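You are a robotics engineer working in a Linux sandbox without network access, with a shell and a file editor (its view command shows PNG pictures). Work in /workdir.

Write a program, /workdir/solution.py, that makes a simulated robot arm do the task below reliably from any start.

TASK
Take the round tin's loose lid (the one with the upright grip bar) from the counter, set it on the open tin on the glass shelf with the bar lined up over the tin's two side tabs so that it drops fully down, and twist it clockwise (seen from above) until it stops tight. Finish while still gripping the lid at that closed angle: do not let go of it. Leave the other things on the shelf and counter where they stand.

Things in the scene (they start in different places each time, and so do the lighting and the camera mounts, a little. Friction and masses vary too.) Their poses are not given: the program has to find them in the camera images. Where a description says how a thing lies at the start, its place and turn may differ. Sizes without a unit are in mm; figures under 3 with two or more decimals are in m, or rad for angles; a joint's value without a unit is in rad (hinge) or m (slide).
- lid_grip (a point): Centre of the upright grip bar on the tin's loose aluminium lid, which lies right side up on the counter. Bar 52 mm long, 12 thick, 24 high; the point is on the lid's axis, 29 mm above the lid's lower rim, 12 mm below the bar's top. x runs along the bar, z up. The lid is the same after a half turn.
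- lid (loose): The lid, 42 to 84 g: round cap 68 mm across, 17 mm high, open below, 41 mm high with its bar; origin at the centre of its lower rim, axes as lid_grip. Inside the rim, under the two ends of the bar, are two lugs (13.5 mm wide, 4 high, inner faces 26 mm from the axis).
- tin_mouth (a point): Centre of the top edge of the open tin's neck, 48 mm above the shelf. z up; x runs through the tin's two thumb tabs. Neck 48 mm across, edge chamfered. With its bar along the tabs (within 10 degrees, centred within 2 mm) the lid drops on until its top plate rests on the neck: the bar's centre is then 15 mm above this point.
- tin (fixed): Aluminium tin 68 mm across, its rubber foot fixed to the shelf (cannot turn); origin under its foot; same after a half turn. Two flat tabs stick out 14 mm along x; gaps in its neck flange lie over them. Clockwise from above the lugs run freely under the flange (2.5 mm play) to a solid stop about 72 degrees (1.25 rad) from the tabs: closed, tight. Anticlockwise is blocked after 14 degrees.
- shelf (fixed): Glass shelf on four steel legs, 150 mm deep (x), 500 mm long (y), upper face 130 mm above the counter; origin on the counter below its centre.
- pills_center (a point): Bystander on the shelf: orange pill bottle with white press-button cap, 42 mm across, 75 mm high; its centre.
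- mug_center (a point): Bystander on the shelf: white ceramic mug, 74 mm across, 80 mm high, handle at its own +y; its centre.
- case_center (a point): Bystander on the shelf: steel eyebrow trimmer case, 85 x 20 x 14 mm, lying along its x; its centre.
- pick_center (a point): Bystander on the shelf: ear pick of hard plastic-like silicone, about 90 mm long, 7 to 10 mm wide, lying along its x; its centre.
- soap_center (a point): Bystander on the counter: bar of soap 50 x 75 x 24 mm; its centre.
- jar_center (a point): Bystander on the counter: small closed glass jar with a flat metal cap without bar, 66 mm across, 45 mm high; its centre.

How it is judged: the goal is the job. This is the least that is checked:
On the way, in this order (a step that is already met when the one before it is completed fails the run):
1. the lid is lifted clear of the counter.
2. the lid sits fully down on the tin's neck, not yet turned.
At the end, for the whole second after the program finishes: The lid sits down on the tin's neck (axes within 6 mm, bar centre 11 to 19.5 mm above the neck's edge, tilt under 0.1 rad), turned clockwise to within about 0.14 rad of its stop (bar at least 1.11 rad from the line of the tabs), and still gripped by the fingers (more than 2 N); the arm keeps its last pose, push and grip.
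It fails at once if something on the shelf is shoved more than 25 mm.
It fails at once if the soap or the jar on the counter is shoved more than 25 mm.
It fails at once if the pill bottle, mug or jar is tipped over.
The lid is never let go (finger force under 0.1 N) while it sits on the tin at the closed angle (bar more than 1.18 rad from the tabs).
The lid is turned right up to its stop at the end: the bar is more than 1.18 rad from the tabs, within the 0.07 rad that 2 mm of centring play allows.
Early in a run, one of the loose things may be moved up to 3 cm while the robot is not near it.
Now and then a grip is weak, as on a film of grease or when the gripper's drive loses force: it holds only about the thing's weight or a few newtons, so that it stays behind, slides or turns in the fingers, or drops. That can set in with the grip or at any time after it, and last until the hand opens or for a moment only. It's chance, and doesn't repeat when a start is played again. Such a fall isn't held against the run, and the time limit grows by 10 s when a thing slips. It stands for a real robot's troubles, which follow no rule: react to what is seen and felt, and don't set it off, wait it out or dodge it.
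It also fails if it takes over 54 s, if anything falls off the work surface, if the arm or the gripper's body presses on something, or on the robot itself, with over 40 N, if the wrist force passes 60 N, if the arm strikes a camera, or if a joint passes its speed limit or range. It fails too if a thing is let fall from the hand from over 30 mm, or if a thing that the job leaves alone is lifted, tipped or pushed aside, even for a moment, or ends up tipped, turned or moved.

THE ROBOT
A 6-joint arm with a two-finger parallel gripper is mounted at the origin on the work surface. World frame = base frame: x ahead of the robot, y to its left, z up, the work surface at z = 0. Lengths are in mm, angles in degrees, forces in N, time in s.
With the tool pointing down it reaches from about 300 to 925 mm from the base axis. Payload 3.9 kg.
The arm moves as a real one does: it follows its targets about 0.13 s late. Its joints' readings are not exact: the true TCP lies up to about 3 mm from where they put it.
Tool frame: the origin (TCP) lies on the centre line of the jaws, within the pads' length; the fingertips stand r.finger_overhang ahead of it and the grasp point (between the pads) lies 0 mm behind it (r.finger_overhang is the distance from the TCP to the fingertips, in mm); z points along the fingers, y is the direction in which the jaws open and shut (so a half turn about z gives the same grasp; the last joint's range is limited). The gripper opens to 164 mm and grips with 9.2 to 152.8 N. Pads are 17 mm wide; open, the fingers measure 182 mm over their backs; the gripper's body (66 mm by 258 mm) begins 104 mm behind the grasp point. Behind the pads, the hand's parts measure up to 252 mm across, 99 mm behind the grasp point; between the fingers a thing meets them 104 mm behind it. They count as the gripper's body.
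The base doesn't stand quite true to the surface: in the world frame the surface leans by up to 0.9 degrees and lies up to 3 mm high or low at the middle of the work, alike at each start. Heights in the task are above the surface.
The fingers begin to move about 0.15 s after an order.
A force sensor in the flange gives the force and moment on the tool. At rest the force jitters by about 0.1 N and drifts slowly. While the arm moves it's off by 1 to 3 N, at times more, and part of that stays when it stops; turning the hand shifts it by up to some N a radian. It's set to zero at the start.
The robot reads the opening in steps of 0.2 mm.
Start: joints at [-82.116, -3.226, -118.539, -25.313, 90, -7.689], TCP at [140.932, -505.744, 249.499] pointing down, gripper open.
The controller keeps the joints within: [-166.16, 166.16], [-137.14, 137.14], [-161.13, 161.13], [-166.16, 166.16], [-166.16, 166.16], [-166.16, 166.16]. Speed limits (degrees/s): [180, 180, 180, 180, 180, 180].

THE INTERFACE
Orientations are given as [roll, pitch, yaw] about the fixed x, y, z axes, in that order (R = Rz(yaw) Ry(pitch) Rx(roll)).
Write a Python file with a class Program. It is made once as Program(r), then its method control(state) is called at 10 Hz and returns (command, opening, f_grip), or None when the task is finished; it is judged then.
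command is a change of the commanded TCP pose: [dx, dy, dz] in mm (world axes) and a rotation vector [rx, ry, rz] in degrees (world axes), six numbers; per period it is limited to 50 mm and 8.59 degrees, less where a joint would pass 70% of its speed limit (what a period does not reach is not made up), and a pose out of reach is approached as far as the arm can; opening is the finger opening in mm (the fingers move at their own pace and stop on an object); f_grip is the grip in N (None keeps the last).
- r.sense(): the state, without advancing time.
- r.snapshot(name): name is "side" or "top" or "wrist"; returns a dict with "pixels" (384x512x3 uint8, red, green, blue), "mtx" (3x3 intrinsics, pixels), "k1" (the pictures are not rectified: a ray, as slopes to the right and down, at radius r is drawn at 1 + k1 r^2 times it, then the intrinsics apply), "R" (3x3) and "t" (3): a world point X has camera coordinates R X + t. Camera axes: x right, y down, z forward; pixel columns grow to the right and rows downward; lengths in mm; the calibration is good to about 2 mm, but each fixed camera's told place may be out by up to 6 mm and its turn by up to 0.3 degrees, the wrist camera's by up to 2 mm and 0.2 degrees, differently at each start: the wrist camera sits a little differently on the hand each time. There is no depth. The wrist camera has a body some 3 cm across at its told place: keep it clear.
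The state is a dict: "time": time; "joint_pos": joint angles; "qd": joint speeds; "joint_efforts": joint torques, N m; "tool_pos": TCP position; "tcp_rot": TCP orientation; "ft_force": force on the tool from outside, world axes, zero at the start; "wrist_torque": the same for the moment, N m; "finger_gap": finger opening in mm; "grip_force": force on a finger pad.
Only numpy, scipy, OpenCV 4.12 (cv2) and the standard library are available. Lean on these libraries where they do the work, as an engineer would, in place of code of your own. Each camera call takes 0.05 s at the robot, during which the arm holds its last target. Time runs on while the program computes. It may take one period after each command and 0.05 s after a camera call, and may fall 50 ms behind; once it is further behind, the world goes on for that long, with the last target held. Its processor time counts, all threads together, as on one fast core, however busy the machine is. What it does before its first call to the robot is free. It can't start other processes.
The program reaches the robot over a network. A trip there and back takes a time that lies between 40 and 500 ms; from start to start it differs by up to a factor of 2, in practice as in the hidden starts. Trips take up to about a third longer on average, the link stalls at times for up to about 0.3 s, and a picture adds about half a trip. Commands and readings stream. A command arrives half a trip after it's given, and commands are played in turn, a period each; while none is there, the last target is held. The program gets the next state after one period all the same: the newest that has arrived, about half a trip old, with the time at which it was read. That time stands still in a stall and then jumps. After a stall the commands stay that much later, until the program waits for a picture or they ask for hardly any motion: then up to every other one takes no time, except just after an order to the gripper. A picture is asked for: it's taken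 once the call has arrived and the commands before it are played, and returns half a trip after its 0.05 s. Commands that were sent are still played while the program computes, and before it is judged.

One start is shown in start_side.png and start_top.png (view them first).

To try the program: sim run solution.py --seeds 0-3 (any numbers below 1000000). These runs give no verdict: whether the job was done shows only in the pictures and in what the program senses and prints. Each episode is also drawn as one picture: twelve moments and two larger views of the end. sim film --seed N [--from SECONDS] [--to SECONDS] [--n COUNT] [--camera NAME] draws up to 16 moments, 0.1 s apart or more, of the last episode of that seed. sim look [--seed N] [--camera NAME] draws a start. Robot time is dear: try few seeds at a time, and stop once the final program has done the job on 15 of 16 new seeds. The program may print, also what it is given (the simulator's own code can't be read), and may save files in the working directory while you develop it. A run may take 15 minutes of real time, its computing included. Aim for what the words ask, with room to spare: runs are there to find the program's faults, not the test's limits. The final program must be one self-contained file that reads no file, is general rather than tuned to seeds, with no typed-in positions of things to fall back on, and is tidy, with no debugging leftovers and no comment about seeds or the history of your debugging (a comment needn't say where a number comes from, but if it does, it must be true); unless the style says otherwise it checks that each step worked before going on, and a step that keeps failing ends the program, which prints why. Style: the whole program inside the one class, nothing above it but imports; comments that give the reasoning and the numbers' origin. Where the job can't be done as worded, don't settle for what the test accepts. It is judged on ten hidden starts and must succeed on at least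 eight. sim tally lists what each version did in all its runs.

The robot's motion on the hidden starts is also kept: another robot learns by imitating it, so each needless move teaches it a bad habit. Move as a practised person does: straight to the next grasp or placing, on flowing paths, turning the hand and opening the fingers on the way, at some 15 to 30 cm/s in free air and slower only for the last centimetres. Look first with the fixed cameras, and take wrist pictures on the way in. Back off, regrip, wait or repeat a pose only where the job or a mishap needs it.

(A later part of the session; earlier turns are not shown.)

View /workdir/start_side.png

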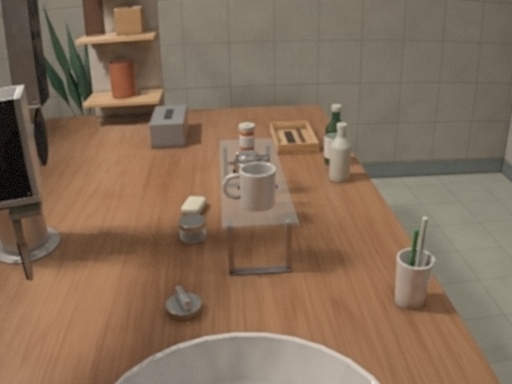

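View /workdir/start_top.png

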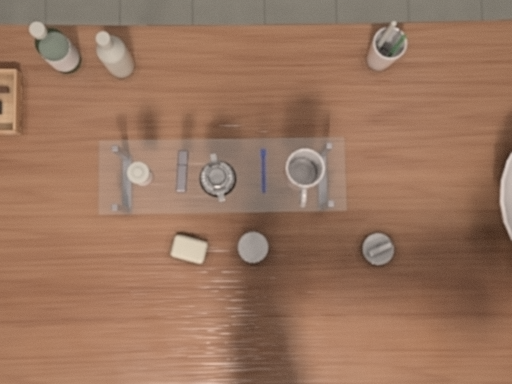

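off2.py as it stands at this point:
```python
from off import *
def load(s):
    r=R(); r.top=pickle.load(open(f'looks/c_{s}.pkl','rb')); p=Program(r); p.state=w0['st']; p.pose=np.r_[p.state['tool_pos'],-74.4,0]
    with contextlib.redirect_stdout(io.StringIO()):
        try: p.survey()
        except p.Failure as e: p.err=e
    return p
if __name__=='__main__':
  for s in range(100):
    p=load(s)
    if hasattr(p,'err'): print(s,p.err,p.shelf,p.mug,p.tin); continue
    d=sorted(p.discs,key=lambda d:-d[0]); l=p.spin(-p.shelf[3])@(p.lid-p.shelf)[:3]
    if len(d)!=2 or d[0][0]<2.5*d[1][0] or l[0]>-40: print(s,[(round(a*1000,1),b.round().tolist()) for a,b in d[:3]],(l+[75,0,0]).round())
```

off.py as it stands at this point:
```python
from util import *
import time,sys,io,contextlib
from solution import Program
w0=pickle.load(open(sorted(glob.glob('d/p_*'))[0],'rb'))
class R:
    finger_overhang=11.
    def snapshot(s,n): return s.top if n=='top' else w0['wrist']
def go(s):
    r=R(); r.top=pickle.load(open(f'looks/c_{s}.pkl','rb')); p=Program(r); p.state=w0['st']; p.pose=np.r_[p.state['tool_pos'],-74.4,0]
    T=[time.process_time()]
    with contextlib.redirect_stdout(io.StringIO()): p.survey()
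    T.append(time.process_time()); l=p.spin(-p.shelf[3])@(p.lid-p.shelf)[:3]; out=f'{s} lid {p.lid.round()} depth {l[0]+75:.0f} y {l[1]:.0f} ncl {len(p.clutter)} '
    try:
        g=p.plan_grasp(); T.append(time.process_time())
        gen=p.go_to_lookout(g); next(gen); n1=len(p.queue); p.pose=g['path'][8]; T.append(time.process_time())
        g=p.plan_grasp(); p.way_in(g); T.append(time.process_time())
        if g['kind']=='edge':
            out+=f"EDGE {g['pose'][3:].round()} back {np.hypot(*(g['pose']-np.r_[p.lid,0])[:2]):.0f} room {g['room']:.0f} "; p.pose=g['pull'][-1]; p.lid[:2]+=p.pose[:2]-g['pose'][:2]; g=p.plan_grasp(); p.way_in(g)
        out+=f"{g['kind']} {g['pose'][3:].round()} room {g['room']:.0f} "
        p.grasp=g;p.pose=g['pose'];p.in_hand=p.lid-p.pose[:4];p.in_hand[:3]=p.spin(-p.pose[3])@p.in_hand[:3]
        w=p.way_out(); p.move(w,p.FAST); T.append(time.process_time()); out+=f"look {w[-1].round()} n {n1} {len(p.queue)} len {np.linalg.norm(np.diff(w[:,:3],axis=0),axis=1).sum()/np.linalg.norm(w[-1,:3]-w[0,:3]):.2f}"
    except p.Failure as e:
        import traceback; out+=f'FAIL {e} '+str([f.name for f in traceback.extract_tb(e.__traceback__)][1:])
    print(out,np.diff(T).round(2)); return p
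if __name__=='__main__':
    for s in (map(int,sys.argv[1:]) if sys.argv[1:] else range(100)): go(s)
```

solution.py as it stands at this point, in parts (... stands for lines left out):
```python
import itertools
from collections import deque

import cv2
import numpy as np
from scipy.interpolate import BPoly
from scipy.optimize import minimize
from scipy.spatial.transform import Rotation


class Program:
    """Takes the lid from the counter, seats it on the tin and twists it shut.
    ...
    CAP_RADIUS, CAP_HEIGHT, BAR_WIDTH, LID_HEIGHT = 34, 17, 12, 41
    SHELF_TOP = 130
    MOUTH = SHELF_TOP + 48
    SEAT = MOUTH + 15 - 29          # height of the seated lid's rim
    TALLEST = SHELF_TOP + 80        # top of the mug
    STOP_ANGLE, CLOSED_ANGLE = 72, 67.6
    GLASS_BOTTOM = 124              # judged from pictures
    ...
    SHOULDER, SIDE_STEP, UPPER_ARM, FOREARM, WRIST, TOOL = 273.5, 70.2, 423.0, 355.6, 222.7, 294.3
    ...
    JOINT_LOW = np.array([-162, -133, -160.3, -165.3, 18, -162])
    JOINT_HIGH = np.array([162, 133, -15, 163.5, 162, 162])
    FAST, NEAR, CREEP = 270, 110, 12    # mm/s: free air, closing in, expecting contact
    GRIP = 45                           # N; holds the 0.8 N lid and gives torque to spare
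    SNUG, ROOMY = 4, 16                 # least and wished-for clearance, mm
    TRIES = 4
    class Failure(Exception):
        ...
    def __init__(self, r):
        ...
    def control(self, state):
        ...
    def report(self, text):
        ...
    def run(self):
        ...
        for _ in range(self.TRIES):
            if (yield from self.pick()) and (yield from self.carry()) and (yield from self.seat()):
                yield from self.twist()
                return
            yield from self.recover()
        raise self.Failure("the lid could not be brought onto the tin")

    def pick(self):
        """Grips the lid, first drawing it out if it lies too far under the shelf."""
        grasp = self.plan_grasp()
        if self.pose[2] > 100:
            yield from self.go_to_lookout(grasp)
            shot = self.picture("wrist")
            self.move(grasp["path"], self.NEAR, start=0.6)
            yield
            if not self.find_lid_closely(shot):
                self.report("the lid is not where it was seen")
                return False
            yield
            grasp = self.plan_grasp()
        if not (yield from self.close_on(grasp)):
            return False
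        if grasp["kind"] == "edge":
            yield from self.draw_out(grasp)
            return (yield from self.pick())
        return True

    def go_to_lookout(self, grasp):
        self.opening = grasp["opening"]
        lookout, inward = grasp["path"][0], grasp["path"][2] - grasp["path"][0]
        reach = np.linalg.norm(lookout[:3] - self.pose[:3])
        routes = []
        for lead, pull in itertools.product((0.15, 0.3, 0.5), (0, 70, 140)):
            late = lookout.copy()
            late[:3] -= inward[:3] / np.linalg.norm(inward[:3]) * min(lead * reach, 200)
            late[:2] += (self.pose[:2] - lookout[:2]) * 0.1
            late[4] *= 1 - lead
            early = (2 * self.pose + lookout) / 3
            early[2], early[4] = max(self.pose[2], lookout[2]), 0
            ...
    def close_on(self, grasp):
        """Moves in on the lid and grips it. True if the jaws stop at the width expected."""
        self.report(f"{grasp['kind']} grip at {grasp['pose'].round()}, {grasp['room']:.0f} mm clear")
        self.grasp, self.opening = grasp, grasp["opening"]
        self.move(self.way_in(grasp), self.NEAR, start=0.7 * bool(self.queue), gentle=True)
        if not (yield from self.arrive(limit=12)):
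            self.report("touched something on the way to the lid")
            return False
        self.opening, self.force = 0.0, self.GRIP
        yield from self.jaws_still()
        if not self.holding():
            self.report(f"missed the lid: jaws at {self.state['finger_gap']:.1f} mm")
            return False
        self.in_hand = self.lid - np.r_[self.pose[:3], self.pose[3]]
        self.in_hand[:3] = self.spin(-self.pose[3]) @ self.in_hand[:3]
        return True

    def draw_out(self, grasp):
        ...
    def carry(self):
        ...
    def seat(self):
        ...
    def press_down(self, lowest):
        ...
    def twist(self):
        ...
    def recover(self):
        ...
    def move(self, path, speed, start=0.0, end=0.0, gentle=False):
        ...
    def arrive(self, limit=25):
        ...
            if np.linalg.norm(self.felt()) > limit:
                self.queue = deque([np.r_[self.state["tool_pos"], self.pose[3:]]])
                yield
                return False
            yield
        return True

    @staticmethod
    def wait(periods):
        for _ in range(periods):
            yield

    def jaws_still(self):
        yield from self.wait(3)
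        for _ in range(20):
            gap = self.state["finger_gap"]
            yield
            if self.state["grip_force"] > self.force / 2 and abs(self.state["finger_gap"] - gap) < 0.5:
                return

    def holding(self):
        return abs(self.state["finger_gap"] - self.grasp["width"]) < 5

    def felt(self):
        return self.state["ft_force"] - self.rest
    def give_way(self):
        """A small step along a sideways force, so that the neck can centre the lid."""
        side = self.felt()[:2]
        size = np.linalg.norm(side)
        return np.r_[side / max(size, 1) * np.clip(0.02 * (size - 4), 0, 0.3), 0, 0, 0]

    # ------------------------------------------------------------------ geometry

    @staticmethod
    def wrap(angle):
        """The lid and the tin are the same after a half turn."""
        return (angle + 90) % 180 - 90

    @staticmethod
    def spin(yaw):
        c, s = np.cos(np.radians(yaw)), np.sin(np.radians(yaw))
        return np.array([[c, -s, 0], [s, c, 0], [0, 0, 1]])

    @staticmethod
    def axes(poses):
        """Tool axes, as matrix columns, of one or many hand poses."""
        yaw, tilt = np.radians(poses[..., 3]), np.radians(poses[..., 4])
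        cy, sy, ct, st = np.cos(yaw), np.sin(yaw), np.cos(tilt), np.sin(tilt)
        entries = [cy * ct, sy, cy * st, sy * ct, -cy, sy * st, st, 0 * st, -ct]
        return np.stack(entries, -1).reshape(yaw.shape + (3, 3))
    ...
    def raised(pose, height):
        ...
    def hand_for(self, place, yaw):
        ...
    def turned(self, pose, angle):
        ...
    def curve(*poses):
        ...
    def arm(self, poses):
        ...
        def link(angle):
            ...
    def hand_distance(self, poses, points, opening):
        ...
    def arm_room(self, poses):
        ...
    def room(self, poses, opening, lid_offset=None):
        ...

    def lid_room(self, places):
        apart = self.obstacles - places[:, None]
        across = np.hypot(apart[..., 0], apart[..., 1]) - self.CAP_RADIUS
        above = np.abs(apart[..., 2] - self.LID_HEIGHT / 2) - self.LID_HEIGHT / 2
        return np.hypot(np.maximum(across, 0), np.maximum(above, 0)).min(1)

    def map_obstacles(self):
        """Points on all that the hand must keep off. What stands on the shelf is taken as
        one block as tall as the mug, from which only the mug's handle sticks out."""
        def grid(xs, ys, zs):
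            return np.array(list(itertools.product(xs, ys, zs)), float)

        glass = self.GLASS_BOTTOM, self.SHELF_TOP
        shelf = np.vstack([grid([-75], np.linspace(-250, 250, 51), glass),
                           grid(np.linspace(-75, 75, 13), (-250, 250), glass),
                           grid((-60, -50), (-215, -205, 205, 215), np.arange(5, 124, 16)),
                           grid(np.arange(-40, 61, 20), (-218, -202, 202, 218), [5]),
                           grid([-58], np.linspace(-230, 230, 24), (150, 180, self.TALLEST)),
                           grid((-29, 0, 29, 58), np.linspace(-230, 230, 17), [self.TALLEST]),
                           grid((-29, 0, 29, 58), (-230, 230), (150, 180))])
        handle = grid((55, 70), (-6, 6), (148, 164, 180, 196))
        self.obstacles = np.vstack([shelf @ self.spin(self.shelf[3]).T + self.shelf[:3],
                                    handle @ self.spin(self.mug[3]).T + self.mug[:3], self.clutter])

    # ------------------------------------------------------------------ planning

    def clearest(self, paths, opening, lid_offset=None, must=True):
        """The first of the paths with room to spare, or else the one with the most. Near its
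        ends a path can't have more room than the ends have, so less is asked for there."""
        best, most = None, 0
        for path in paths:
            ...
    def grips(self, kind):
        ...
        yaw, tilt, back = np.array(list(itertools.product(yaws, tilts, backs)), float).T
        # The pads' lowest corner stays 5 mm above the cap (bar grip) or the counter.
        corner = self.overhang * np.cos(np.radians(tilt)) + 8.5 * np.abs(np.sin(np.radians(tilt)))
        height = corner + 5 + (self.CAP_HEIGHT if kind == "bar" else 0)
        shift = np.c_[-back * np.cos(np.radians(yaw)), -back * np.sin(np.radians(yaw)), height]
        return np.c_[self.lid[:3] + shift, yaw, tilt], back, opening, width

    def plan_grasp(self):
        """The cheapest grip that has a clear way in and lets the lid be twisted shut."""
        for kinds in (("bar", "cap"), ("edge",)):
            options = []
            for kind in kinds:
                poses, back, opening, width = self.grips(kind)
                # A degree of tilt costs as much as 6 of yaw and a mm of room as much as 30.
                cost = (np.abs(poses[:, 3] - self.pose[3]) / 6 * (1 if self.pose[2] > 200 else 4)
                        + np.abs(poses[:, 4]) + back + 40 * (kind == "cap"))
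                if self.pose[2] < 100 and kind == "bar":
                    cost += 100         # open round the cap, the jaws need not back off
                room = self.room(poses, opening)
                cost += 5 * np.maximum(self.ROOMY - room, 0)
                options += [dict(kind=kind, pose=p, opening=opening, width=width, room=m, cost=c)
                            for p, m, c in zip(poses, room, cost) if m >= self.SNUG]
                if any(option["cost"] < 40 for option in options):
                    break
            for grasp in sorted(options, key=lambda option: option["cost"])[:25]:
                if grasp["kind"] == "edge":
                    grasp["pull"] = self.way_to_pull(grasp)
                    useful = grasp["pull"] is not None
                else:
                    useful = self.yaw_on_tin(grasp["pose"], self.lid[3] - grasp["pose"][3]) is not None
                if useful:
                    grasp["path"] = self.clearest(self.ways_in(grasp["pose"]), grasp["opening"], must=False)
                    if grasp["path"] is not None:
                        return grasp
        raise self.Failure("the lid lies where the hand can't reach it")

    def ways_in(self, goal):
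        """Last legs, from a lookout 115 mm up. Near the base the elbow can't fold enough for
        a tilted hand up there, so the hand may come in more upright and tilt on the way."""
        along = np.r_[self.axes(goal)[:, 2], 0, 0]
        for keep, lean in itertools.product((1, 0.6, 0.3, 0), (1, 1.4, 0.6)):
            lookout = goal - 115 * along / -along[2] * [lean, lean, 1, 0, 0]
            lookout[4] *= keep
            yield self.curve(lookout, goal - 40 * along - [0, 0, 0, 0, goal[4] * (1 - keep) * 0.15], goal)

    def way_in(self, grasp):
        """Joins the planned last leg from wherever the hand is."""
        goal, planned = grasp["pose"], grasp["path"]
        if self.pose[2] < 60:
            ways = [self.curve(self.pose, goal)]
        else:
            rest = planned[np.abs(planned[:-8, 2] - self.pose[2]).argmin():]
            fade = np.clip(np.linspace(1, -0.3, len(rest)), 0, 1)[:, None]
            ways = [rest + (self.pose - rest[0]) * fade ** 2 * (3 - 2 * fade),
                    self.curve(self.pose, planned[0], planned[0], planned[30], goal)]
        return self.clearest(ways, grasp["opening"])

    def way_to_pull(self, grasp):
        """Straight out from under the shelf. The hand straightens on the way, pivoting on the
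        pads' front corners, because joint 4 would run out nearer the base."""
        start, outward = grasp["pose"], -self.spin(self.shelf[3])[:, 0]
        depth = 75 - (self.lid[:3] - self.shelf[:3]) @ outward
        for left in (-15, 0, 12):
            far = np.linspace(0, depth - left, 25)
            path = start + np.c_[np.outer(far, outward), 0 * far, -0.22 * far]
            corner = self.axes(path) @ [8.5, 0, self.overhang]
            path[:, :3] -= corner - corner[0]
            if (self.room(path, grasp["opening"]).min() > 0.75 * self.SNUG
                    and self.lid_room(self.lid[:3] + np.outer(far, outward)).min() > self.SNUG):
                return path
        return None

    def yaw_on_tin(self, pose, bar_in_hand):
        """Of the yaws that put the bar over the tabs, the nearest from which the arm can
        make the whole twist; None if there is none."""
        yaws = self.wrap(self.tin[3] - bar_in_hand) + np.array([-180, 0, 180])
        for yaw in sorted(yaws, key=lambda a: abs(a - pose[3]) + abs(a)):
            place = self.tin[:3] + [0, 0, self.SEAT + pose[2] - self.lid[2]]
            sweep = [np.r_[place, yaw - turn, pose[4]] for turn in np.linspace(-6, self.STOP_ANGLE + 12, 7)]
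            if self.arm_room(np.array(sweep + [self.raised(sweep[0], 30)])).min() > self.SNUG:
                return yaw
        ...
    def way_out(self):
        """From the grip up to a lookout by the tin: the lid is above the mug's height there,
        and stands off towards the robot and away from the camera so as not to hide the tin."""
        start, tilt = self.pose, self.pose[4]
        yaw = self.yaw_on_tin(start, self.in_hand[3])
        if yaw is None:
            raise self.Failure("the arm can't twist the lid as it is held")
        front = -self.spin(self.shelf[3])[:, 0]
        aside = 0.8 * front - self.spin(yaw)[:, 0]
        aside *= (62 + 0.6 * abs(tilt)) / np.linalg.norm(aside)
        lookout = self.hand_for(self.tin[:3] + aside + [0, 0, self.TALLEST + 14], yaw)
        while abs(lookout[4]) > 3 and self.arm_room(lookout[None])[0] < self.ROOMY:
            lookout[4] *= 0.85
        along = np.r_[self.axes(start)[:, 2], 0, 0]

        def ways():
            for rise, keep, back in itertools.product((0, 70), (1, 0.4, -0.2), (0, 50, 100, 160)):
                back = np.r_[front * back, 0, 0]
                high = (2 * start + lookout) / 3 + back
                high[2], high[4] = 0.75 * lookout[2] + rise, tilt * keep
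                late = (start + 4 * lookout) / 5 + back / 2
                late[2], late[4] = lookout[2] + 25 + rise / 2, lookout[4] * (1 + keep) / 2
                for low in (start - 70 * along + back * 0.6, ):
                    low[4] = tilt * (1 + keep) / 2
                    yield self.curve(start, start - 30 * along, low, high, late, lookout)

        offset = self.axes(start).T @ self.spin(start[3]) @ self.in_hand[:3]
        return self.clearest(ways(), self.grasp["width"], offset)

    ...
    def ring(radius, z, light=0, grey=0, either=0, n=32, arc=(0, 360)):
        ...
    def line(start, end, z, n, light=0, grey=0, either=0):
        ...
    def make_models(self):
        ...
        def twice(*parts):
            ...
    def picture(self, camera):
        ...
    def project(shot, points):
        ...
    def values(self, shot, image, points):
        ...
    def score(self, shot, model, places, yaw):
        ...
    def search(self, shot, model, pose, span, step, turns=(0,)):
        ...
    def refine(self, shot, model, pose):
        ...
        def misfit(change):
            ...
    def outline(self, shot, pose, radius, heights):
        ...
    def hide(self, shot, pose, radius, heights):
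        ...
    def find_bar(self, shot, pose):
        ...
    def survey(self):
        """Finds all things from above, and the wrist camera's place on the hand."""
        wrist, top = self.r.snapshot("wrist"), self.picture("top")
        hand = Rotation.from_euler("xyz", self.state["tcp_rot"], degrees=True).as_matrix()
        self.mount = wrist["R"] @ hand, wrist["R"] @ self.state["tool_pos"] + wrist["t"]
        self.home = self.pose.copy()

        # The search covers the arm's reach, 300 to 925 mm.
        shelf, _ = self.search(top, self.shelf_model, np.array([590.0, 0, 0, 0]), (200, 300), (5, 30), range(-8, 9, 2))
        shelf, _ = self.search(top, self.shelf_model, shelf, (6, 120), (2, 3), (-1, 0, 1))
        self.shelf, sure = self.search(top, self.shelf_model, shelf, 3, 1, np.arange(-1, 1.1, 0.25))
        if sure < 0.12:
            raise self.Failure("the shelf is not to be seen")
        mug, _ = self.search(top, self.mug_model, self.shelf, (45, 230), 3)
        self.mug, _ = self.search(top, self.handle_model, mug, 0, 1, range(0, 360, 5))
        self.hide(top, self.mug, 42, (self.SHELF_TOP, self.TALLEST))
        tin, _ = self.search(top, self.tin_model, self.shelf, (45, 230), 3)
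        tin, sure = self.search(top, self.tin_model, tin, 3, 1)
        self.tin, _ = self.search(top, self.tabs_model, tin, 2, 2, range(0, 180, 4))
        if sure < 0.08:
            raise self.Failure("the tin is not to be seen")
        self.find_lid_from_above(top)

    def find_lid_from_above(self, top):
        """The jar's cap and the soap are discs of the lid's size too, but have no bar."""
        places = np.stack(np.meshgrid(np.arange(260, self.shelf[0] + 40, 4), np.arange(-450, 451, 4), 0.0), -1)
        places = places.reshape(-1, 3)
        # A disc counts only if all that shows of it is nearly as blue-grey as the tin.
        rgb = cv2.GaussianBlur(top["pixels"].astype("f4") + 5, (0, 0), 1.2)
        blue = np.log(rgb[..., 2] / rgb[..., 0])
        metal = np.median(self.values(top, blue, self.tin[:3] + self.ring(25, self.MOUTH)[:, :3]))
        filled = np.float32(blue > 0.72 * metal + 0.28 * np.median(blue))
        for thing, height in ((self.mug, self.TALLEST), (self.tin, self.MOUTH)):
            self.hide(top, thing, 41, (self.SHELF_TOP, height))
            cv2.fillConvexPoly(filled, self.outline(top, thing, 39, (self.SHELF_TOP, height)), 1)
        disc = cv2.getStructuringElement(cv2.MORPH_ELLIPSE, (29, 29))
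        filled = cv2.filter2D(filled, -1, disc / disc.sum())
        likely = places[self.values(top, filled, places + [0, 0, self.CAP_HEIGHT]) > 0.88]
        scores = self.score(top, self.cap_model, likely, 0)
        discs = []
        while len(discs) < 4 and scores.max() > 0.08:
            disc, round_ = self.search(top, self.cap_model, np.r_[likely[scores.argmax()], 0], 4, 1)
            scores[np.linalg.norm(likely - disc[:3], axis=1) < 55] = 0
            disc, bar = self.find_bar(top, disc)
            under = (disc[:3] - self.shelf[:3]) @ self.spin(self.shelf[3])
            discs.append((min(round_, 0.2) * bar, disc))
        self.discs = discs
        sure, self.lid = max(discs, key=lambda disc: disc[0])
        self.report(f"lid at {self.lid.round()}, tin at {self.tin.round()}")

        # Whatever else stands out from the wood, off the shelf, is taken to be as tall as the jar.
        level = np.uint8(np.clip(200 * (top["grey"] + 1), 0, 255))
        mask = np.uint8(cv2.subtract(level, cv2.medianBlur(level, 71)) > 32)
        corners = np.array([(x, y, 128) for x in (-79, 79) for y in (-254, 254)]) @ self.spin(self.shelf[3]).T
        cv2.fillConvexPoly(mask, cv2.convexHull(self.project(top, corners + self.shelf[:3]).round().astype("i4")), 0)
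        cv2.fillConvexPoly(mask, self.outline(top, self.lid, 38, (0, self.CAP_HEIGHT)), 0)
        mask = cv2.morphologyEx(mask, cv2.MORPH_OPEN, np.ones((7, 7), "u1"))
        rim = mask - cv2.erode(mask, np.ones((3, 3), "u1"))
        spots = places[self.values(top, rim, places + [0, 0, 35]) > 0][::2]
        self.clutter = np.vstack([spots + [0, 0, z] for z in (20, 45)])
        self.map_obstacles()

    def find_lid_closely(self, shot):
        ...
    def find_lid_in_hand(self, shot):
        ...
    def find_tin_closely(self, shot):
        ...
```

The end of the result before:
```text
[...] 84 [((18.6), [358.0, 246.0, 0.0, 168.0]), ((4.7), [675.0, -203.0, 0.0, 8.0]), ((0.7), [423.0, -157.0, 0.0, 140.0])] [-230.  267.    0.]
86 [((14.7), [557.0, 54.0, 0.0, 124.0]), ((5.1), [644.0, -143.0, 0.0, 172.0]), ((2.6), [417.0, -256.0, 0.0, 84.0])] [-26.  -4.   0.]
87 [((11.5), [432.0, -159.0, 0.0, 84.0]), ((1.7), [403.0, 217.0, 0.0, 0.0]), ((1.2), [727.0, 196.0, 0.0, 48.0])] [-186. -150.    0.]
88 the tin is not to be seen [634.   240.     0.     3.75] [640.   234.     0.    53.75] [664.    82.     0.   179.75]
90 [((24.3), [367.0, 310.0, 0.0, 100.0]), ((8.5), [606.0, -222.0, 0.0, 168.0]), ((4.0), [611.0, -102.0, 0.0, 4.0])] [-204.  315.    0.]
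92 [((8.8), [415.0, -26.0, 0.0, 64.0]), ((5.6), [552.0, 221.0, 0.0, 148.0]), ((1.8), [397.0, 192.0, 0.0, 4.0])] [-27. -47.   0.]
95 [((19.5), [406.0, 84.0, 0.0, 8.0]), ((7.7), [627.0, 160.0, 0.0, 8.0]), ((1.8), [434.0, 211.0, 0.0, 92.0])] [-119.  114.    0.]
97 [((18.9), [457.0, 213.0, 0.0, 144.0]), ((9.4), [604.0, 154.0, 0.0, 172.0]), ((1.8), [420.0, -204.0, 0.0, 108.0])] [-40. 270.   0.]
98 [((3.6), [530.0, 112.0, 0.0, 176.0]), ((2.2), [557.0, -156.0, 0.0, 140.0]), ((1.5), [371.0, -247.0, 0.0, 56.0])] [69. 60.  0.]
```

```bash
cd /workdir; python3 - <<'E'
s=open('solution.py').read()
s=s.replace('''            under = (disc[:3] - self.shelf[:3]) @ self.spin(self.shelf[3])
''','')
s=s.replace('''        likely = places[self.values(top, filled, places + [0, 0, self.CAP_HEIGHT]) > 0.88]
''','''        x, y, _ = np.abs((places - self.shelf[:3]) @ self.spin(self.shelf[3])).T
        on_legs = (x < 80) & (np.abs(y - 210) < 38)
        likely = places[(self.values(top, filled, places + [0, 0, self.CAP_HEIGHT]) > 0.88) & ~on_legs]
''')
s=s.replace("shelf, (6, 120), (2, 3), (-1, 0, 1))","shelf, (12, 240), (3, 4), (-1, 0, 1))")
open('solution.py','w').write(s)
E
cat > off3.py <<'E'
from off2 import *
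import itertools
for s in (2,4,81,98,77,58,62,18,19,55,66):
    p=load(s); l=p.spin(-p.shelf[3])@(p.lid-p.shelf)[:3]; print(s,p.lid.round(),'depth',(l+[75,0,0]).round(),'edge',round(p.shelf[0]-75))
    for back in (0,25,31):
        yaw,tilt=np.array(list(itertools.product(p.shelf[3]+np.r_[np.arange(-100,101,5),-2,2],np.arange(-76,77,2.)))).T
        h=11*np.cos(np.radians(tilt))+8.5*abs(np.sin(np.radians(tilt)))+5; b=back*np.sign(tilt+.1)
        P=np.c_[p.lid[0]-b*np.cos(np.radians(yaw)),p.lid[1]-b*np.sin(np.radians(yaw)),h,yaw,tilt]
        rm=p.room(P,84); o=''
        for name,m in (('front',(abs(yaw)<20)&(tilt>=-10)),('left',(yaw>=20)&(tilt>0)),('right',(yaw<=-20)&(tilt>0)),('rear',tilt<-10)):
            i=np.argmax(np.minimum(rm,12)*m-abs(tilt)*1e-3)
            if rm[i]*m[i]>1: o+=f' {name} {P[i,3:].round()} {rm[i]:.0f} n{(rm*m>4).sum()};'
        print('   ',back,o)
E
export OMP_NUM_THREADS=1 OPENBLAS_NUM_THREADS=1; python3 off3.py;  python3 off2.py | sed 's/np.float64//g' | awk '{print}' | cut -c1-110 | grep -E "^(2|4|88|98|77|81) "
```

```text
2 [ 533. -212.    0.  140.] depth [ 64. -54.   0.] edge 472
    0  rear [ -3. -34.] 16 n338;
    25  left [22. 70.] 1 n0; rear [ -3. -28.] 18 n358;
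    31  front [17. 58.] 3 n0; left [22. 70.] 5 n2; rear [ -3. -26.] 16 n364;
4 [508. -17.   0. 176.] depth [  61. -126.    0.] edge 450
    0  right [-102.   74.] 8 n2; rear [ 14. -44.] 13 n311;
    25  left [78. 64.] 6 n7; right [-66.  72.] 2 n0; rear [ 14. -38.] 17 n375;
    31  left [78. 62.] 8 n22; right [-62.  72.] 3 n0; rear [ 14. -36.] 16 n391;
81 [558.   8.   0. 152.] depth [ 79. 104.   0.] edge 479
    0  left [55. 72.] 3 n0; rear [-10. -36.] 18 n366;
    25  left [50. 72.] 3 n0; right [-100.   72.] 9 n6; rear [ -5. -28.] 13 n418;
    31  left [55. 72.] 3 n0; right [-100.   66.] 9 n7; rear [ -5. -26.] 14 n425;
98 [530. 112.   0. 176.] depth [69. 60.  0.] edge 460
    0  rear [ -1. -32.] 14 n391;
    25  rear [ -1. -26.] 16 n425;
    31  rear [ -1. -24.] 15 n432;
77 [ 483. -123.    0.   76.] depth [  35. -116.    0.] edge 451
    0  right [-102.   72.] 2 n0; rear [ 14. -46.] 13 n241;
    25  front [-2. 24.] 3 n0; left [88. 68.] 9 n6; rear [  8. -42.] 16 n306;
    31  front [-2. 22.] 5 n2; left [94. 66.] 12 n19; rear [  8. -40.] 16 n337;
58 [552. -16.   0. 108.] depth [ 51. -79.   0.] edge 504
    0  right [-68.  72.] 3 n0; rear [ -2. -36.] 13 n319;
    25  right [-68.  72.] 3 n0; rear [ -2. -30.] 14 n341;
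    31  right [-68.  72.] 2 n0; rear [ -2. -28.] 12 n356;
62 [478.  12.   0. 140.] depth [26.  4.  0.] edge 452
    0  rear [ -2. -42.] 15 n312;
    25  rear [ -2. -36.] 13 n291;
    31  front [-2. 16.] 3 n0; rear [ -2. -36.] 18 n301;
18 [485. -75.   0.   4.] depth [15. 15.  0.] edge 469
    0  left [38. 64.] 4 n0; rear [ -2. -44.] 15 n284;
    25  front [-2. 20.] 14 n12; left [38. 58.] 3 n0; rear [ -2. -40.] 19 n286;
    31  front [-2. 16.] 13 n17; left [38. 56.] 3 n0; rear [ -2. -38.] 16 n289;
19 [422.  50.   0.  28.] depth [-20.  -9.   0.] edge 442
    0  front [-3.  8.] 2 n0; right [-58.  66.] 1 n0; rear [ -8. -52.] 13 n212;
    25  front [-3.  4.] 14 n13; right [-53.  58.] 4 n1; rear [ -3. -46.] 16 n237;
    31  front [-3.  2.] 12 n10; right [-53.  56.] 3 n0; rear [ -3. -44.] 12 n241;
55 [496. -75.   0. 128.] depth [ 26. -24.   0.] edge 471
    0  rear [ -3. -42.] 16 n289;
    25  front [-3. 22.] 8 n2; rear [ -3. -36.] 13 n319;
    31  front [-3. 22.] 11 n7; rear [ -3. -36.] 18 n321;
66 [520. -80.   0. 136.] depth [  37. -128.    0.] edge 478
    0  left [62. 76.] 4 n0; right [-98.  72.] 2 n0; rear [ 17. -46.] 12 n231;
    25  front [ 2. 26.] 5 n1; left [67. 64.] 12 n67; rear [ 17. -42.] 14 n315;
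    31  front [ 2. 26.] 9 n4; left [92. 60.] 13 n73; rear [ 17. -42.] 19 n324;
2 [((7.3), [533.0, -212.0, 0.0, 140.0]), ((2.8), [400.0, 107.0, 0.0, 12.0])] [ 64. -54.   0.]
4 [((3.5), [508.0, -17.0, 0.0, 176.0]), ((1.5), [390.0, 238.0, 0.0, 172.0])] [  61. -126.    0.]
77 [((14.2), [483.0, -123.0, 0.0, 76.0]), ((1.3), [410.0, 159.0, 0.0, 20.0])] [  35. -116.    0.]
81 [((6.5), [558.0, 8.0, 0.0, 152.0]), ((1.4), [431.0, -239.0, 0.0, 80.0])] [ 79. 104.   0.]
98 [((3.6), [530.0, 112.0, 0.0, 176.0]), ((1.5), [371.0, -247.0, 0.0, 56.0])] [69. 60.  0.]
```

```bash
cd /workdir; cat > ed.py <<'E'
import re
class Ed:
    def __init__(s): s.s=open('solution.py').read()
    def rep(s,a,b):
        assert s.s.count(a)==1,(s.s.count(a),a); s.s=s.s.replace(a,b)
    def fn(s,name,new):
        m=re.search(r'(    @staticmethod\n)?    def %s\(.*?\n(?=\n    (def |@|# ---)|\Z)'%name,s.s,re.S); assert m,name
        s.s=s.s[:m.start()]+new.lstrip('\n')+s.s[m.end():]
    def save(s): open('solution.py','w').write(s.s)
E
python3 - <<'E'
from ed import Ed
e=Ed()
e.rep("import BPoly","import BSpline")
e.fn('curve','''
    @staticmethod
    def curve(*poses):
        """A B-spline from the first pose to the last, shaped by those between. It is drawn in
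        polar coordinates, so that a long move swings round the base and keeps its distance."""
        c = np.array(poses, float)
        c[:, 0], c[:, 1] = np.hypot(c[:, 0], c[:, 1]), np.arctan2(c[:, 1], c[:, 0])
        degree = min(len(c) - 1, 3)
        knots = np.pad(np.linspace(0, 1, len(c) - degree + 1), degree, "edge")
        p = BSpline(knots, c, degree)(np.linspace(0, 1, 61))
        return np.c_[p[:, 0] * np.cos(p[:, 1]), p[:, 0] * np.sin(p[:, 1]), p[:, 2:]]
''')
e.fn('pick','''
    def pick(self):
        """Grips the lid, first drawing it out if it lies too far under the shelf."""
        grasp = self.plan_grasp()
        if self.pose[2] > 100:
            self.opening = grasp["opening"]
            # From behind the shelf the camera would see the lid too flatly, so then the
            # picture is taken in front, on the way over.
            lookout = np.r_[self.lid[:3] + [-170, 0, 260], grasp["pose"][3], 0]
            self.move(self.way_to(lookout[None] if grasp["behind"] else grasp["path"]), self.FAST, end=0.25)
            yield from self.arrive()
            shot = self.picture("wrist")
            if not grasp["behind"]:
                self.move(grasp["path"], self.NEAR, start=0.6)
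            yield
            if not self.find_lid_closely(shot):
                self.report("the lid is not where it was seen")
                return False
            yield
            grasp = self.plan_grasp()
        if not (yield from self.close_on(grasp)):
            return False
        if grasp["kind"] == "edge":
            yield from self.draw_out(grasp)
            return (yield from self.pick())
        return True
''')
e.fn('go_to_lookout','''
    def way_to(self, leg):
        """A way through free air to the start of the next leg, arriving in its direction."""
        start, end = self.pose, leg[0]
        reach = np.linalg.norm(end[:3] - start[:3])
        above = np.array([0, 0, 1.0]) if len(leg) == 1 else end[:3] - leg[2, :3]
        above = np.r_[above / np.linalg.norm(above), 0, 0] * (len(leg) > 1)

        def ways():
            for rise, pull in itertools.product((0, 60, 130, 210), (0, 70, 140)):
                early, late = start + (end - start) / 3, end + (start - end) * 0.1
                early[:2] *= (np.hypot(*start[:2]) - pull) / np.hypot(*early[:2])
                early[2], early[4] = max(start[2], end[2]) + rise / 2, 0
                late += above * (min(0.1 * reach, 60) + rise)
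                late[4] = end[4] * 0.8 * (1 - rise / 210)
                yield self.curve(start, early, late, end)
            for height in (260, 300):
                over = [np.r_[pose[:2], max(height, pose[2]), pose[3], 0] for pose in (start, end)]
                yield self.curve(start, over[0], (over[0] + over[1]) / 2, over[1], end + 50 * above, end)

        return self.clearest(ways(), max(self.opening, self.state["finger_gap"] - 80))
''')
e.rep('''        self.move(self.way_in(grasp), self.NEAR, start=0.7 * bool(self.queue), gentle=True)
''','''        way = self.way_in(grasp)
        if way is None:
            self.move(self.way_to(grasp["path"]), self.FAST, end=0.35)
            yield from self.arrive()
            self.move(grasp["path"], self.NEAR, start=0.85, gentle=True)
        else:
            self.move(way, self.NEAR, start=0.7 * bool(self.queue), gentle=True)
''')
e.fn('map_obstacles','''
    def map_obstacles(self):
        """Points on all that the hand must keep off. What stands on the shelf is taken as
        one block as tall as the mug, from which only the mug's handle sticks out. The legs'
        places are judged from pictures."""
        def grid(xs, ys, zs):
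            return np.array(list(itertools.product(xs, ys, zs)), float)

        glass = self.GLASS_BOTTOM, self.SHELF_TOP
        shelf = np.vstack([grid((-75, 75), np.linspace(-250, 250, 43), glass),
                           grid(np.linspace(-62, 62, 11), (-250, 250), glass),
                           grid((-60, 60), (-215, -205, 205, 215), np.arange(5, 124, 16)),
                           grid(np.arange(-40, 41, 20), (-218, -202, 202, 218), [5]),
                           grid((-58, 58), np.linspace(-230, 230, 20), (150, 180, self.TALLEST)),
                           grid((-29, 0, 29), np.linspace(-230, 230, 17), [self.TALLEST]),
                           grid((-29, 0, 29), (-230, 230), (150, 180))])
        handle = grid((55, 70), (-6, 6), (148, 164, 180, 196))
        self.obstacles = np.vstack([shelf @ self.spin(self.shelf[3]).T + self.shelf[:3],
                                    handle @ self.spin(self.mug[3]).T + self.mug[:3], self.clutter])
''')
e.fn('grips','''
    def grips(self, kind, behind):
        """Hand poses for one kind of grip, how far each stands back from the lid's axis, and
        the jaws' opening and closed width.

        bar:  across the grip bar. It turns the lid by its shape, so it is the first choice.
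        cap:  across the round cap, at any yaw; for where the shelf is in the way of the
              258 mm wide hand.
        edge: a pinch of the cap short of its middle, good only for drawing the lid out, from
              in front of the shelf or from behind it.
        """
        tilts = (-20, -14, -8, 0, 4, 8, 14, 20, 24, 27, 30, 32, 34)
        if kind == "bar":
            yaws = self.wrap(self.lid[3]) + np.array([-180, 0, 180])
            backs, opening, width = (0, 10), 40, self.BAR_WIDTH
        elif kind == "cap":
            yaws = self.shelf[3] + np.r_[np.arange(-100, 0, 10), -4, 0, 4, np.arange(10, 101, 10)]
            backs, opening, width = (0, 5), 88, 2 * self.CAP_RADIUS
        elif behind:
            yaws = self.shelf[3] + np.arange(-15, 16, 3)
            tilts, backs, opening, width = np.arange(-66, -33, 2), (-10, -16, -22, -27), 84, 64
        else:
            yaws = self.shelf[3] + np.array([-2, 0, 2])
            tilts, backs, opening, width = np.arange(-4, 39, 2), (15, 20, 25, 29), 84, 64
        yaw, tilt, back = np.array(list(itertools.product(yaws, tilts, backs)), float).T
        # The pads' lowest corner stays 5 mm above the cap (bar grip) or the counter.
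        corner = self.overhang * np.cos(np.radians(tilt)) + 8.5 * np.abs(np.sin(np.radians(tilt)))
        height = corner + 5 + (self.CAP_HEIGHT if kind == "bar" else 0)
        shift = np.c_[-back * np.cos(np.radians(yaw)), -back * np.sin(np.radians(yaw)), height]
        return np.c_[self.lid[:3] + shift, yaw, tilt], np.abs(back), opening, width
''')
e.fn('plan_grasp','''
    def plan_grasp(self):
        """The cheapest grip that has a clear way in, and after which the job can go on."""
        round_cap = self.pose[2] < 60       # the open jaws stand round the cap already
        for kinds, behind in ((("bar", "cap"), False), (("edge",), False), (("edge",), True)):
            options = []
            for kind in kinds:
                poses, back, opening, width = self.grips(kind, behind)
                room = self.room(poses, opening)
                # Costs are in degrees of tilt. Turning is cheap only while the hand is far off.
                cost = (np.abs(poses[:, 3] - self.pose[3]) * (0.15 if self.pose[2] > 200 else 0.6)
                        + np.abs(poses[:, 4]) + 0.1 * np.abs(poses[:, 3]) + back * (3 if kind == "edge" else 1)
                        + 5 * np.maximum(self.ROOMY - room, 0) + (100 * round_cap if kind == "bar" else 45))
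                options += [dict(kind=kind, behind=behind, pose=p, opening=opening, width=width, room=m, cost=c)
                            for p, m, c in zip(poses, room, cost) if m >= self.SNUG]
                if any(option["cost"] < 45 for option in options):
                    break
            for grasp in sorted(options, key=lambda option: option["cost"])[:12]:
                if grasp["kind"] == "edge":
                    grasp["pull"] = self.way_to_pull(grasp)
                    useful = grasp["pull"] is not None
                else:
                    useful = self.yaw_on_tin(grasp["pose"], self.lid[3] - grasp["pose"][3]) is not None
                if useful:
                    grasp["path"] = self.clearest(self.ways_in(grasp["pose"]), grasp["opening"], must=False)
                    if grasp["path"] is not None:
                        return grasp
        raise self.Failure("the lid lies where the hand can't reach it")
''')
e.fn('ways_in','''
    def ways_in(self, goal):
        """Last legs, from a lookout 115 mm up. The arm can't always tilt the hand that much up
        there, so it may come in more upright and tilt on the way, round the shelf's edge."""
        along = np.r_[self.axes(goal)[:, 2], 0, 0]
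        for keep, lean in itertools.product((1, 0.6, 0.3, 0), (1, 1.4, 0.75)):
            lookout = goal - 115 * along / -along[2] * [lean, lean, 1, 0, 0]
            lookout[4] *= keep
            near = goal + (lookout - goal) * [0.4, 0.4, 0.35, 0, 0.25]
            yield self.curve(lookout, near, goal)
''')
e.fn('way_in','''
    def way_in(self, grasp):
        """Joins the planned last leg from where the hand is; None if it is too far off for that."""
        goal, planned = grasp["pose"], grasp["path"]
        rest = planned[np.abs(planned[:-8, 2] - self.pose[2]).argmin():]
        off = self.pose - rest[0]
        if self.pose[2] < 60:
            way = self.curve(self.pose, goal) if grasp["kind"] != "bar" and abs(off[3]) < 25 else None
        else:
            fade = np.clip(np.linspace(1, -0.3, len(rest)), 0, 1)[:, None]
            way = rest + off * fade ** 2 * (3 - 2 * fade) if np.linalg.norm(off[:3]) < 80 else None
        return None if way is None else self.clearest([way], grasp["opening"], must=False)
''')
e.fn('way_to_pull','''
    def way_to_pull(self, grasp):
        """Straight out from under the shelf, as far as the arm can up to 45 mm past the edge.
        The hand straightens as its joints require, pivoting on the pads' front corners."""
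        start, sense = grasp["pose"], 1 if grasp["behind"] else -1
        outward = sense * self.spin(self.shelf[3])[:, 0]
        depth = 75 - (self.lid[:3] - self.shelf[:3]) @ outward
        far = np.arange(0, depth + 45, 2.5)
        best = []
        for rate in (0, 0.08, 0.15, 0.22, 0.3, 0.4):
            path = start + np.c_[np.outer(far, outward), 0 * far, sense * rate * far]
            corner = self.axes(path) @ [-8.5 * sense, 0, self.overhang]
            path[:, :3] -= corner - corner[0]
            room = np.minimum(self.room(path, grasp["opening"]), self.lid_room(self.lid[:3] + np.outer(far, outward)))
            path = path[np.minimum.accumulate(room) > 0.75 * self.SNUG]
            if len(path) > len(best) + 3:
                best = path
        return best if len(best) > 7 else None
''')
e.rep('''        along = np.r_[self.axes(start)[:, 2], 0, 0]

        def ways():
            for rise, keep, back in itertools.product((0, 70), (1, 0.4, -0.2), (0, 50, 100, 160)):
                back = np.r_[front * back, 0, 0]
                high = (2 * start + lookout) / 3 + back
                high[2], high[4] = 0.75 * lookout[2] + rise, tilt * keep
                late = (start + 4 * lookout) / 5 + back / 2
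                late[2], late[4] = lookout[2] + 25 + rise / 2, lookout[4] * (1 + keep) / 2
                for low in (start - 70 * along + back * 0.6, ):
                    low[4] = tilt * (1 + keep) / 2
                    yield self.curve(start, start - 30 * along, low, high, late, lookout)
''','''        x, y, _ = (start[:3] - self.shelf[:3]) @ self.spin(self.shelf[3])
        away = self.spin(self.shelf[3]) @ [x, y - np.clip(y, -200, 200), 0]
        away = np.r_[away / np.linalg.norm(away), 0, 0]

        def ways():
            for back, onward, keep in itertools.product((0, 30, 55, 80), (0.4, 0.2, 0), (1, 0.4, 0, -0.4)):
                first = self.raised(start, 15) + away * back / 8
                low = self.raised(start, 60) + away * back
                high = start + (lookout - start) * onward + away * back * (1 + onward)
                late = lookout + (high - lookout) * 0.4
                high[2], late[2] = lookout[2] - 25, lookout[2] + 25
                first[4], low[4], high[4] = tilt * (7 + keep) / 8, tilt * keep, tilt * min(keep, lookout[4] / (tilt or 1))
                yield self.curve(start, first, low, high, late, lookout)
''')
e.rep('''np.arange(260, self.shelf[0] + 40, 4)''','''np.arange(260, 925, 4)''')
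e.rep('''        x, y, _ = np.abs((places - self.shelf[:3]) @ self.spin(self.shelf[3])).T
        on_legs = (x < 80) & (np.abs(y - 210) < 38)
        likely = places[(self.values(top, filled, places + [0, 0, self.CAP_HEIGHT]) > 0.88) & ~on_legs]
''','''        x, y, _ = ((places - self.shelf[:3]) @ self.spin(self.shelf[3])).T
        free = (np.abs(x) > 80) | (np.abs(np.abs(y) - 210) > 38)        # of the shelf's legs
        likely = places[(self.values(top, filled, places + [0, 0, self.CAP_HEIGHT]) > 0.88) & free & (x < 140)]
''')
e.rep('''        spots = places[self.values(top, rim, places + [0, 0, 35]) > 0][::2]
        self.clutter = np.vstack([spots + [0, 0, z] for z in (20, 45)])
''','''        on_rim = self.values(top, rim, places + [0, 0, 35]) > 0
        self.clutter = np.vstack([places[on_rim & (x < 75)][::2] + [0, 0, z] for z in (20, 45)]
                                 + [places[on_rim & (x >= 75)][::5] + [0, 0, z] for z in (40, 80, 120, 160, 200)])
''')
e.save()
s=open('off.py').read()
a=s.index("        gen=p.go_to");b=s.index("        out+=f\"{g['kind']}")
s=s[:a]+'''        p.opening=g['opening']; w=p.way_to(np.r_[p.lid[:3]+[-170,0,260],g['pose'][3],0][None] if g['behind'] else g['path']); p.move(w,p.FAST); n1=len(p.queue); p.pose=w[-1] if g['behind'] else g['path'][8]; T.append(time.process_time())
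        p.state=dict(p.state,finger_gap=p.opening)
        for k in range(4):
            g=p.plan_grasp()
            if p.way_in(g) is None: out+='(via) '; p.way_to(g['path'])
            T.append(time.process_time())
            if g['kind']!='edge': break
            out+=f"EDGE {g['pose'][3:].round()} back {np.hypot(*(g['pose']-np.r_[p.lid,0])[:2]):.0f} room {g['room']:.0f} pull {len(g['pull'])*2.5} "; p.pose=g['pull'][-1]; p.lid[:2]+=p.pose[:2]-g['pose'][:2]
'''+s[b:]
open('off.py','w').write(s)
E
export OMP_NUM_THREADS=1 OPENBLAS_NUM_THREADS=1; python3 off.py > o.txt; grep -E "EDGE|FAIL|via" o.txt; grep -c "bar" o.txt; grep -vE "EDGE|FAIL|via" o.txt | cut -d' ' -f1,8- | sed 's/.*ncl//' | head -50
```

```text
2 lid [ 533. -212.    0.  140.] depth 64 y -54 ncl 172 (via) EDGE [ -3. -58.] back 10 room 16 pull 132.5 cap [-3. -8.] room 25 look [ 474. -288.  241.  -46.   -8.] n 18 21 len 1.56 [0.21 0.13 0.   0.13 0.04 0.12]
4 lid [508. -17.   0. 176.] depth 61 y -126 ncl 184 (via) EDGE [  4. -62.] back 10 room 17 pull 135.0 cap [ 2. -8.] room 17 look [471. -21. 241. -51.  -8.] n 24 20 len 1.59 [0.21 0.11 0.02 0.13 0.04 0.12]
7 lid [ 513. -196.    0.   16.] depth 47 y -291 ncl 123 cap [-94.  -8.] room 23 FAIL there is no clear way for the arm ['way_out', 'clearest'] [0.23 0.03 0.   0.03]
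55 lid [496. -75.   0. 128.] depth 26 y -24 ncl 181 EDGE [-3. 22.] back 29 room 11 pull 42.5 cap [-3. 20.] room 17 look [483. -10. 242. -54.  20.] n 25 20 len 1.34 [0.18 0.06 0.   0.06 0.04 0.12]
58 lid [552. -16.   0. 108.] depth 51 y -79 ncl 167 (via) EDGE [  4. -64.] back 10 room 18 pull 145.0 cap [ 2. -8.] room 17 look [519.  51. 241.   7.  -8.] n 26 21 len 1.57 [0.18 0.1  0.   0.13 0.04 0.11]
60 lid [ 527. -236.    0.   12.] depth 45 y -66 ncl 186 EDGE [ 4. 38.] back 20 room 13 pull 92.5 cap [4. 8.] room 20 look [ 517. -387.  241.   84.    8.] n 20 18 len 1.21 [0.21 0.07 0.   0.07 0.04 0.04]
62 lid [478.  12.   0. 140.] depth 26 y 4 ncl 182 FAIL there is no clear way for the arm ['way_to', 'clearest'] [0.2  0.12]
66 lid [520. -80.   0. 136.] depth 37 y -128 ncl 198 EDGE [ 2. 26.] back 29 room 8 pull 30.0 cap [ 2. 24.] room 8 FAIL there is no clear way for the arm ['way_out', 'clearest'] [0.23 0.07 0.   0.07 0.04]
71 lid [470.  70.   0. 104.] depth 10 y -25 ncl 152 EDGE [ 1. 20.] back 15 room 10 pull 55.0 cap [1. 8.] room 20 look [474. -97. 241.  26.   8.] n 30 17 len 1.20 [0.22 0.06 0.   0.07 0.03 0.04]
77 lid [ 483. -123.    0.   76.] depth 35 y -116 ncl 187 (via) EDGE [  8. -66.] back 16 room 14 pull 160.0 cap [ 2. -8.] room 16 look [458. -28. 241.  29.  -8.] n 20 21 len 1.55 [0.21 0.14 0.   0.15 0.04 0.15]
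81 lid [558.   8.   0. 152.] depth 79 y 104 ncl 190 (via) EDGE [  0. -54.] back 10 room 17 pull 117.5 cap [ 0. -8.] room 26 look [ 487. -241.  241.  -44.   -8.] n 27 24 len 1.44 [0.19 0.13 0.   0.12 0.04 0.1 ]
98 lid [530. 112.   0. 176.] depth 69 y 60 ncl 200 (via) EDGE [ -1. -58.] back 10 room 19 pull 127.5 cap [-1. -8.] room 26 look [479. -71. 241. -78.  -8.] n 31 22 len 1.49 [0.16 0.1  0.   0.11 0.03 0.1 ]
59
 204 cap [-4. 20.] room 20 look [489. 208. 242.   8.  20.] n 33 20 len 1.21 [0.29 0.04 0.   0.04 0.04]
 174 bar [-64.  24.] room 15 look [ 560. -104.  260.  -14.   24.] n 22 16 len 1.15 [0.2  0.01 0.   0.01 0.  ]
 125 cap [-0. 20.] room 20 look [560. -84. 242.  76.  20.] n 28 18 len 1.33 [0.22 0.03 0.   0.03 0.06]
 199 bar [-112.    0.] room 78 look [624. 161. 257.  95.   0.] n 18 32 len 1.09 [0.22 0.01 0.   0.01 0.01]
 142 bar [-80.   0.] room 48 look [629.  84. 257. -34.   0.] n 21 25 len 1.29 [0.24 0.01 0.   0.01 0.06]
 174 bar [12.  0.] room 87 look [648.   4. 257. -24.   0.] n 17 22 len 1.10 [0.22 0.01 0.   0.01 0.  ]
 194 cap [-19.   0.] room 26 look [ 593. -166.  240.  -18.    0.] n 31 18 len 1.13 [0.22 0.03 0.   0.04 0.  ]
 215 cap [-4.  8.] room 18 look [521.   3. 241.  83.   8.] n 25 19 len 1.27 [0.21 0.03 0.   0.03 0.05]
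 199 cap [-3. 24.] room 7 look [490. -75. 243.  18.  24.] n 26 18 len 1.32 [0.19 0.03 0.   0.03 0.05]
 172 bar [-44.  34.] room 15 look [589.  95. 260. -71.  34.] n 31 15 len 1.17 [0.18 0.03 0.   0.01 0.01]
 155 cap [-31.   0.] room 30 look [632. -55. 240. -20.   0.] n 34 18 len 1.13 [0.17 0.03 0.   0.03 0.  ]
 161 bar [-36.  27.] room 15 look [ 545. -178.  260.   42.   27.] n 26 20 len 1.25 [0.17 0.04 0.   0.01 0.03]
 150 bar [-32.   0.] room 70 look [559. 334. 257. -30.   0.] n 21 35 len 1.26 [0.2  0.   0.   0.01 0.11]
 197 bar [44. 14.] room 21 look [479.  41. 259.  63.  14.] n 20 23 len 1.53 [0.17 0.01 0.   0.01 0.12]
 174 bar [-20.   0.] room 30 look [584.  32. 257.  17.   0.] n 28 15 len 1.14 [0.18 0.   0.   0.   0.  ]
 191 bar [ 4. 24.] room 6 look [468.  68. 260.  14.  24.] n 24 21 len 1.26 [0.2  0.04 0.   0.04 0.07]
 191 cap [-3.  8.] room 6 look [457. 240. 241. -26.   8.] n 28 19 len 1.19 [0.17 0.02 0.   0.02 0.03]
 182 cap [19.  8.] room 17 look [ 603. -150.  241.   42.    8.] n 25 15 len 1.18 [0.16 0.03 0.   0.03 0.01]
 139 bar [-12.  14.] room 20 look [627. 193. 259. 103.  14.] n 38 24 len 1.31 [0.16 0.   0.   0.01 0.05]
 122 cap [-19.   0.] room 21 look [624. 144. 240. -34.   0.] n 25 19 len 1.13 [0.16 0.03 0.   0.03 0.  ]
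 149 cap [-3. 30.] room 6 look [ 530. -101.  243.   46.   30.] n 26 18 len 1.46 [0.2  0.04 0.   0.03 0.08]
 160 bar [4. 0.] room 53 look [538. 192. 257. 104.   0.] n 38 21 len 1.20 [0.18 0.   0.   0.01 0.01]
 141 bar [-28.   0.] room 26 look [ 542. -326.  257.   53.    0.] n 33 25 len 1.11 [0.18 0.   0.   0.01 0.03]
 212 bar [36.  0.] room 22 look [524. 211. 257. -59.   0.] n 37 19 len 1.15 [0.16 0.   0.   0.   0.  ]
 188 bar [-100.    0.] room 59 look [651. -81. 257. -54.   0.] n 27 17 len 1.14 [0.15 0.   0.   0.   0.  ]
 163 cap [-2. 24.] room 12 look [458. -76. 243.   3.  24.] n 36 24 len 1.28 [0.15 0.03 0.01 0.03 0.08]
 164 bar [-20.   0.] room 77 look [ 551. -131.  257.  -20.    0.] n 39 24 len 1.09 [0.16 0.   0.   0.   0.  ]
 219 cap [-8.  4.] room 16 look [552. 132. 241. -31.   4.] n 22 22 len 1.24 [0.16 0.03 0.   0.03 0.02]
 213 bar [40.  0.] room 88 look [558. -95. 257. -58.   0.] n 39 24 len 1.09 [0.16 0.   0.   0.   0.  ]
 187 bar [-36.   8.] room 15 look [569. 234. 258.  31.   8.] n 24 22 len 1.11 [0.16 0.   0.   0.   0.01]
 200 cap [-3. 20.] room 14 look [ 462. -303.  242.   38.   20.] n 28 23 len 1.18 [0.16 0.03 0.   0.03 0.06]
 165 cap [2. 4.] room 14 look [432. 245. 241.  -8.   4.] n 32 15 len 1.23 [0.18 0.02 0.01 0.02 0.03]
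 199 cap [-26.   4.] room 16 look [ 499. -103.  241.  -62.    4.] n 33 21 len 1.17 [0.19 0.02 0.   0.02 0.02]
 188 cap [-2. 14.] room 18 look [505.  33. 242. -67.  14.] n 24 20 len 1.30 [0.2  0.03 0.   0.03 0.06]
 182 bar [44.  0.] room 56 look [569. 198. 257. 103.   0.] n 20 27 len 1.22 [0.19 0.01 0.   0.01 0.08]
 138 cap [ 0. 34.] room 18 look [ 495. -168.  243.   48.   34.] n 20 18 len 1.46 [0.18 0.03 0.   0.03 0.09]
 177 bar [-64.   0.] room 49 look [629. 120. 257. -50.   0.] n 31 16 len 1.14 [0.18 0.   0.   0.   0.  ]
 200 bar [-4.  0.] room 32 look [591.   8. 257. -31.   0.] n 24 16 len 1.15 [0.17 0.   0.   0.   0.  ]
 154 bar [-36.  20.] room 19 look [603. -50. 259.  24.  20.] n 41 21 len 1.11 [0.17 0.   0.   0.01 0.  ]
 148 bar [-56.   0.] room 20 look [623.  56. 257.  52.   0.] n 21 21 len 1.12 [0.17 0.   0.   0.   0.  ]
 202 cap [2. 8.] room 17 look [478. 101. 241.  39.   8.] n 23 18 len 1.18 [0.18 0.03 0.   0.03 0.03]
 156 bar [32.  4.] room 17 look [616.  94. 258. -25.   4.] n 32 16 len 1.14 [0.17 0.01 0.   0.   0.  ]
 183 cap [-2.  4.] room 18 look [496. 227. 241.  92.   4.] n 22 23 len 1.19 [0.17 0.03 0.   0.03 0.06]
 175 bar [28.  0.] room 53 look [587.  38. 257.  50.   0.] n 33 16 len 1.15 [0.17 0.   0.   0.   0.  ]
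 224 bar [-124.    0.] room 21 look [588. 217. 257.  62.   0.] n 31 29 len 1.14 [0.16 0.   0.   0.   0.  ]
 204 cap [-0.  8.] room 17 look [ 474. -222.  241.   28.    8.] n 29 21 len 1.16 [0.2  0.02 0.   0.02 0.05]
 125 cap [ 2. 14.] room 19 look [564. 242. 242.  36.  14.] n 31 16 len 1.20 [0.19 0.03 0.   0.03 0.04]
 190 cap [ 3. 24.] room 17 look [ 514. -154.  243.  -38.   24.] n 26 18 len 1.30 [0.19 0.04 0.   0.03 0.06]
 177 bar [16.  8.] room 17 look [ 605. -128.  258.   40.    8.] n 23 15 len 1.25 [0.2  0.01 0.   0.01 0.04]
 156 bar [16.  0.] room 71 look [625.  82. 257.  87.   0.] n 29 18 len 1.14 [0.18 0.   0.   0.   0.  ]
```

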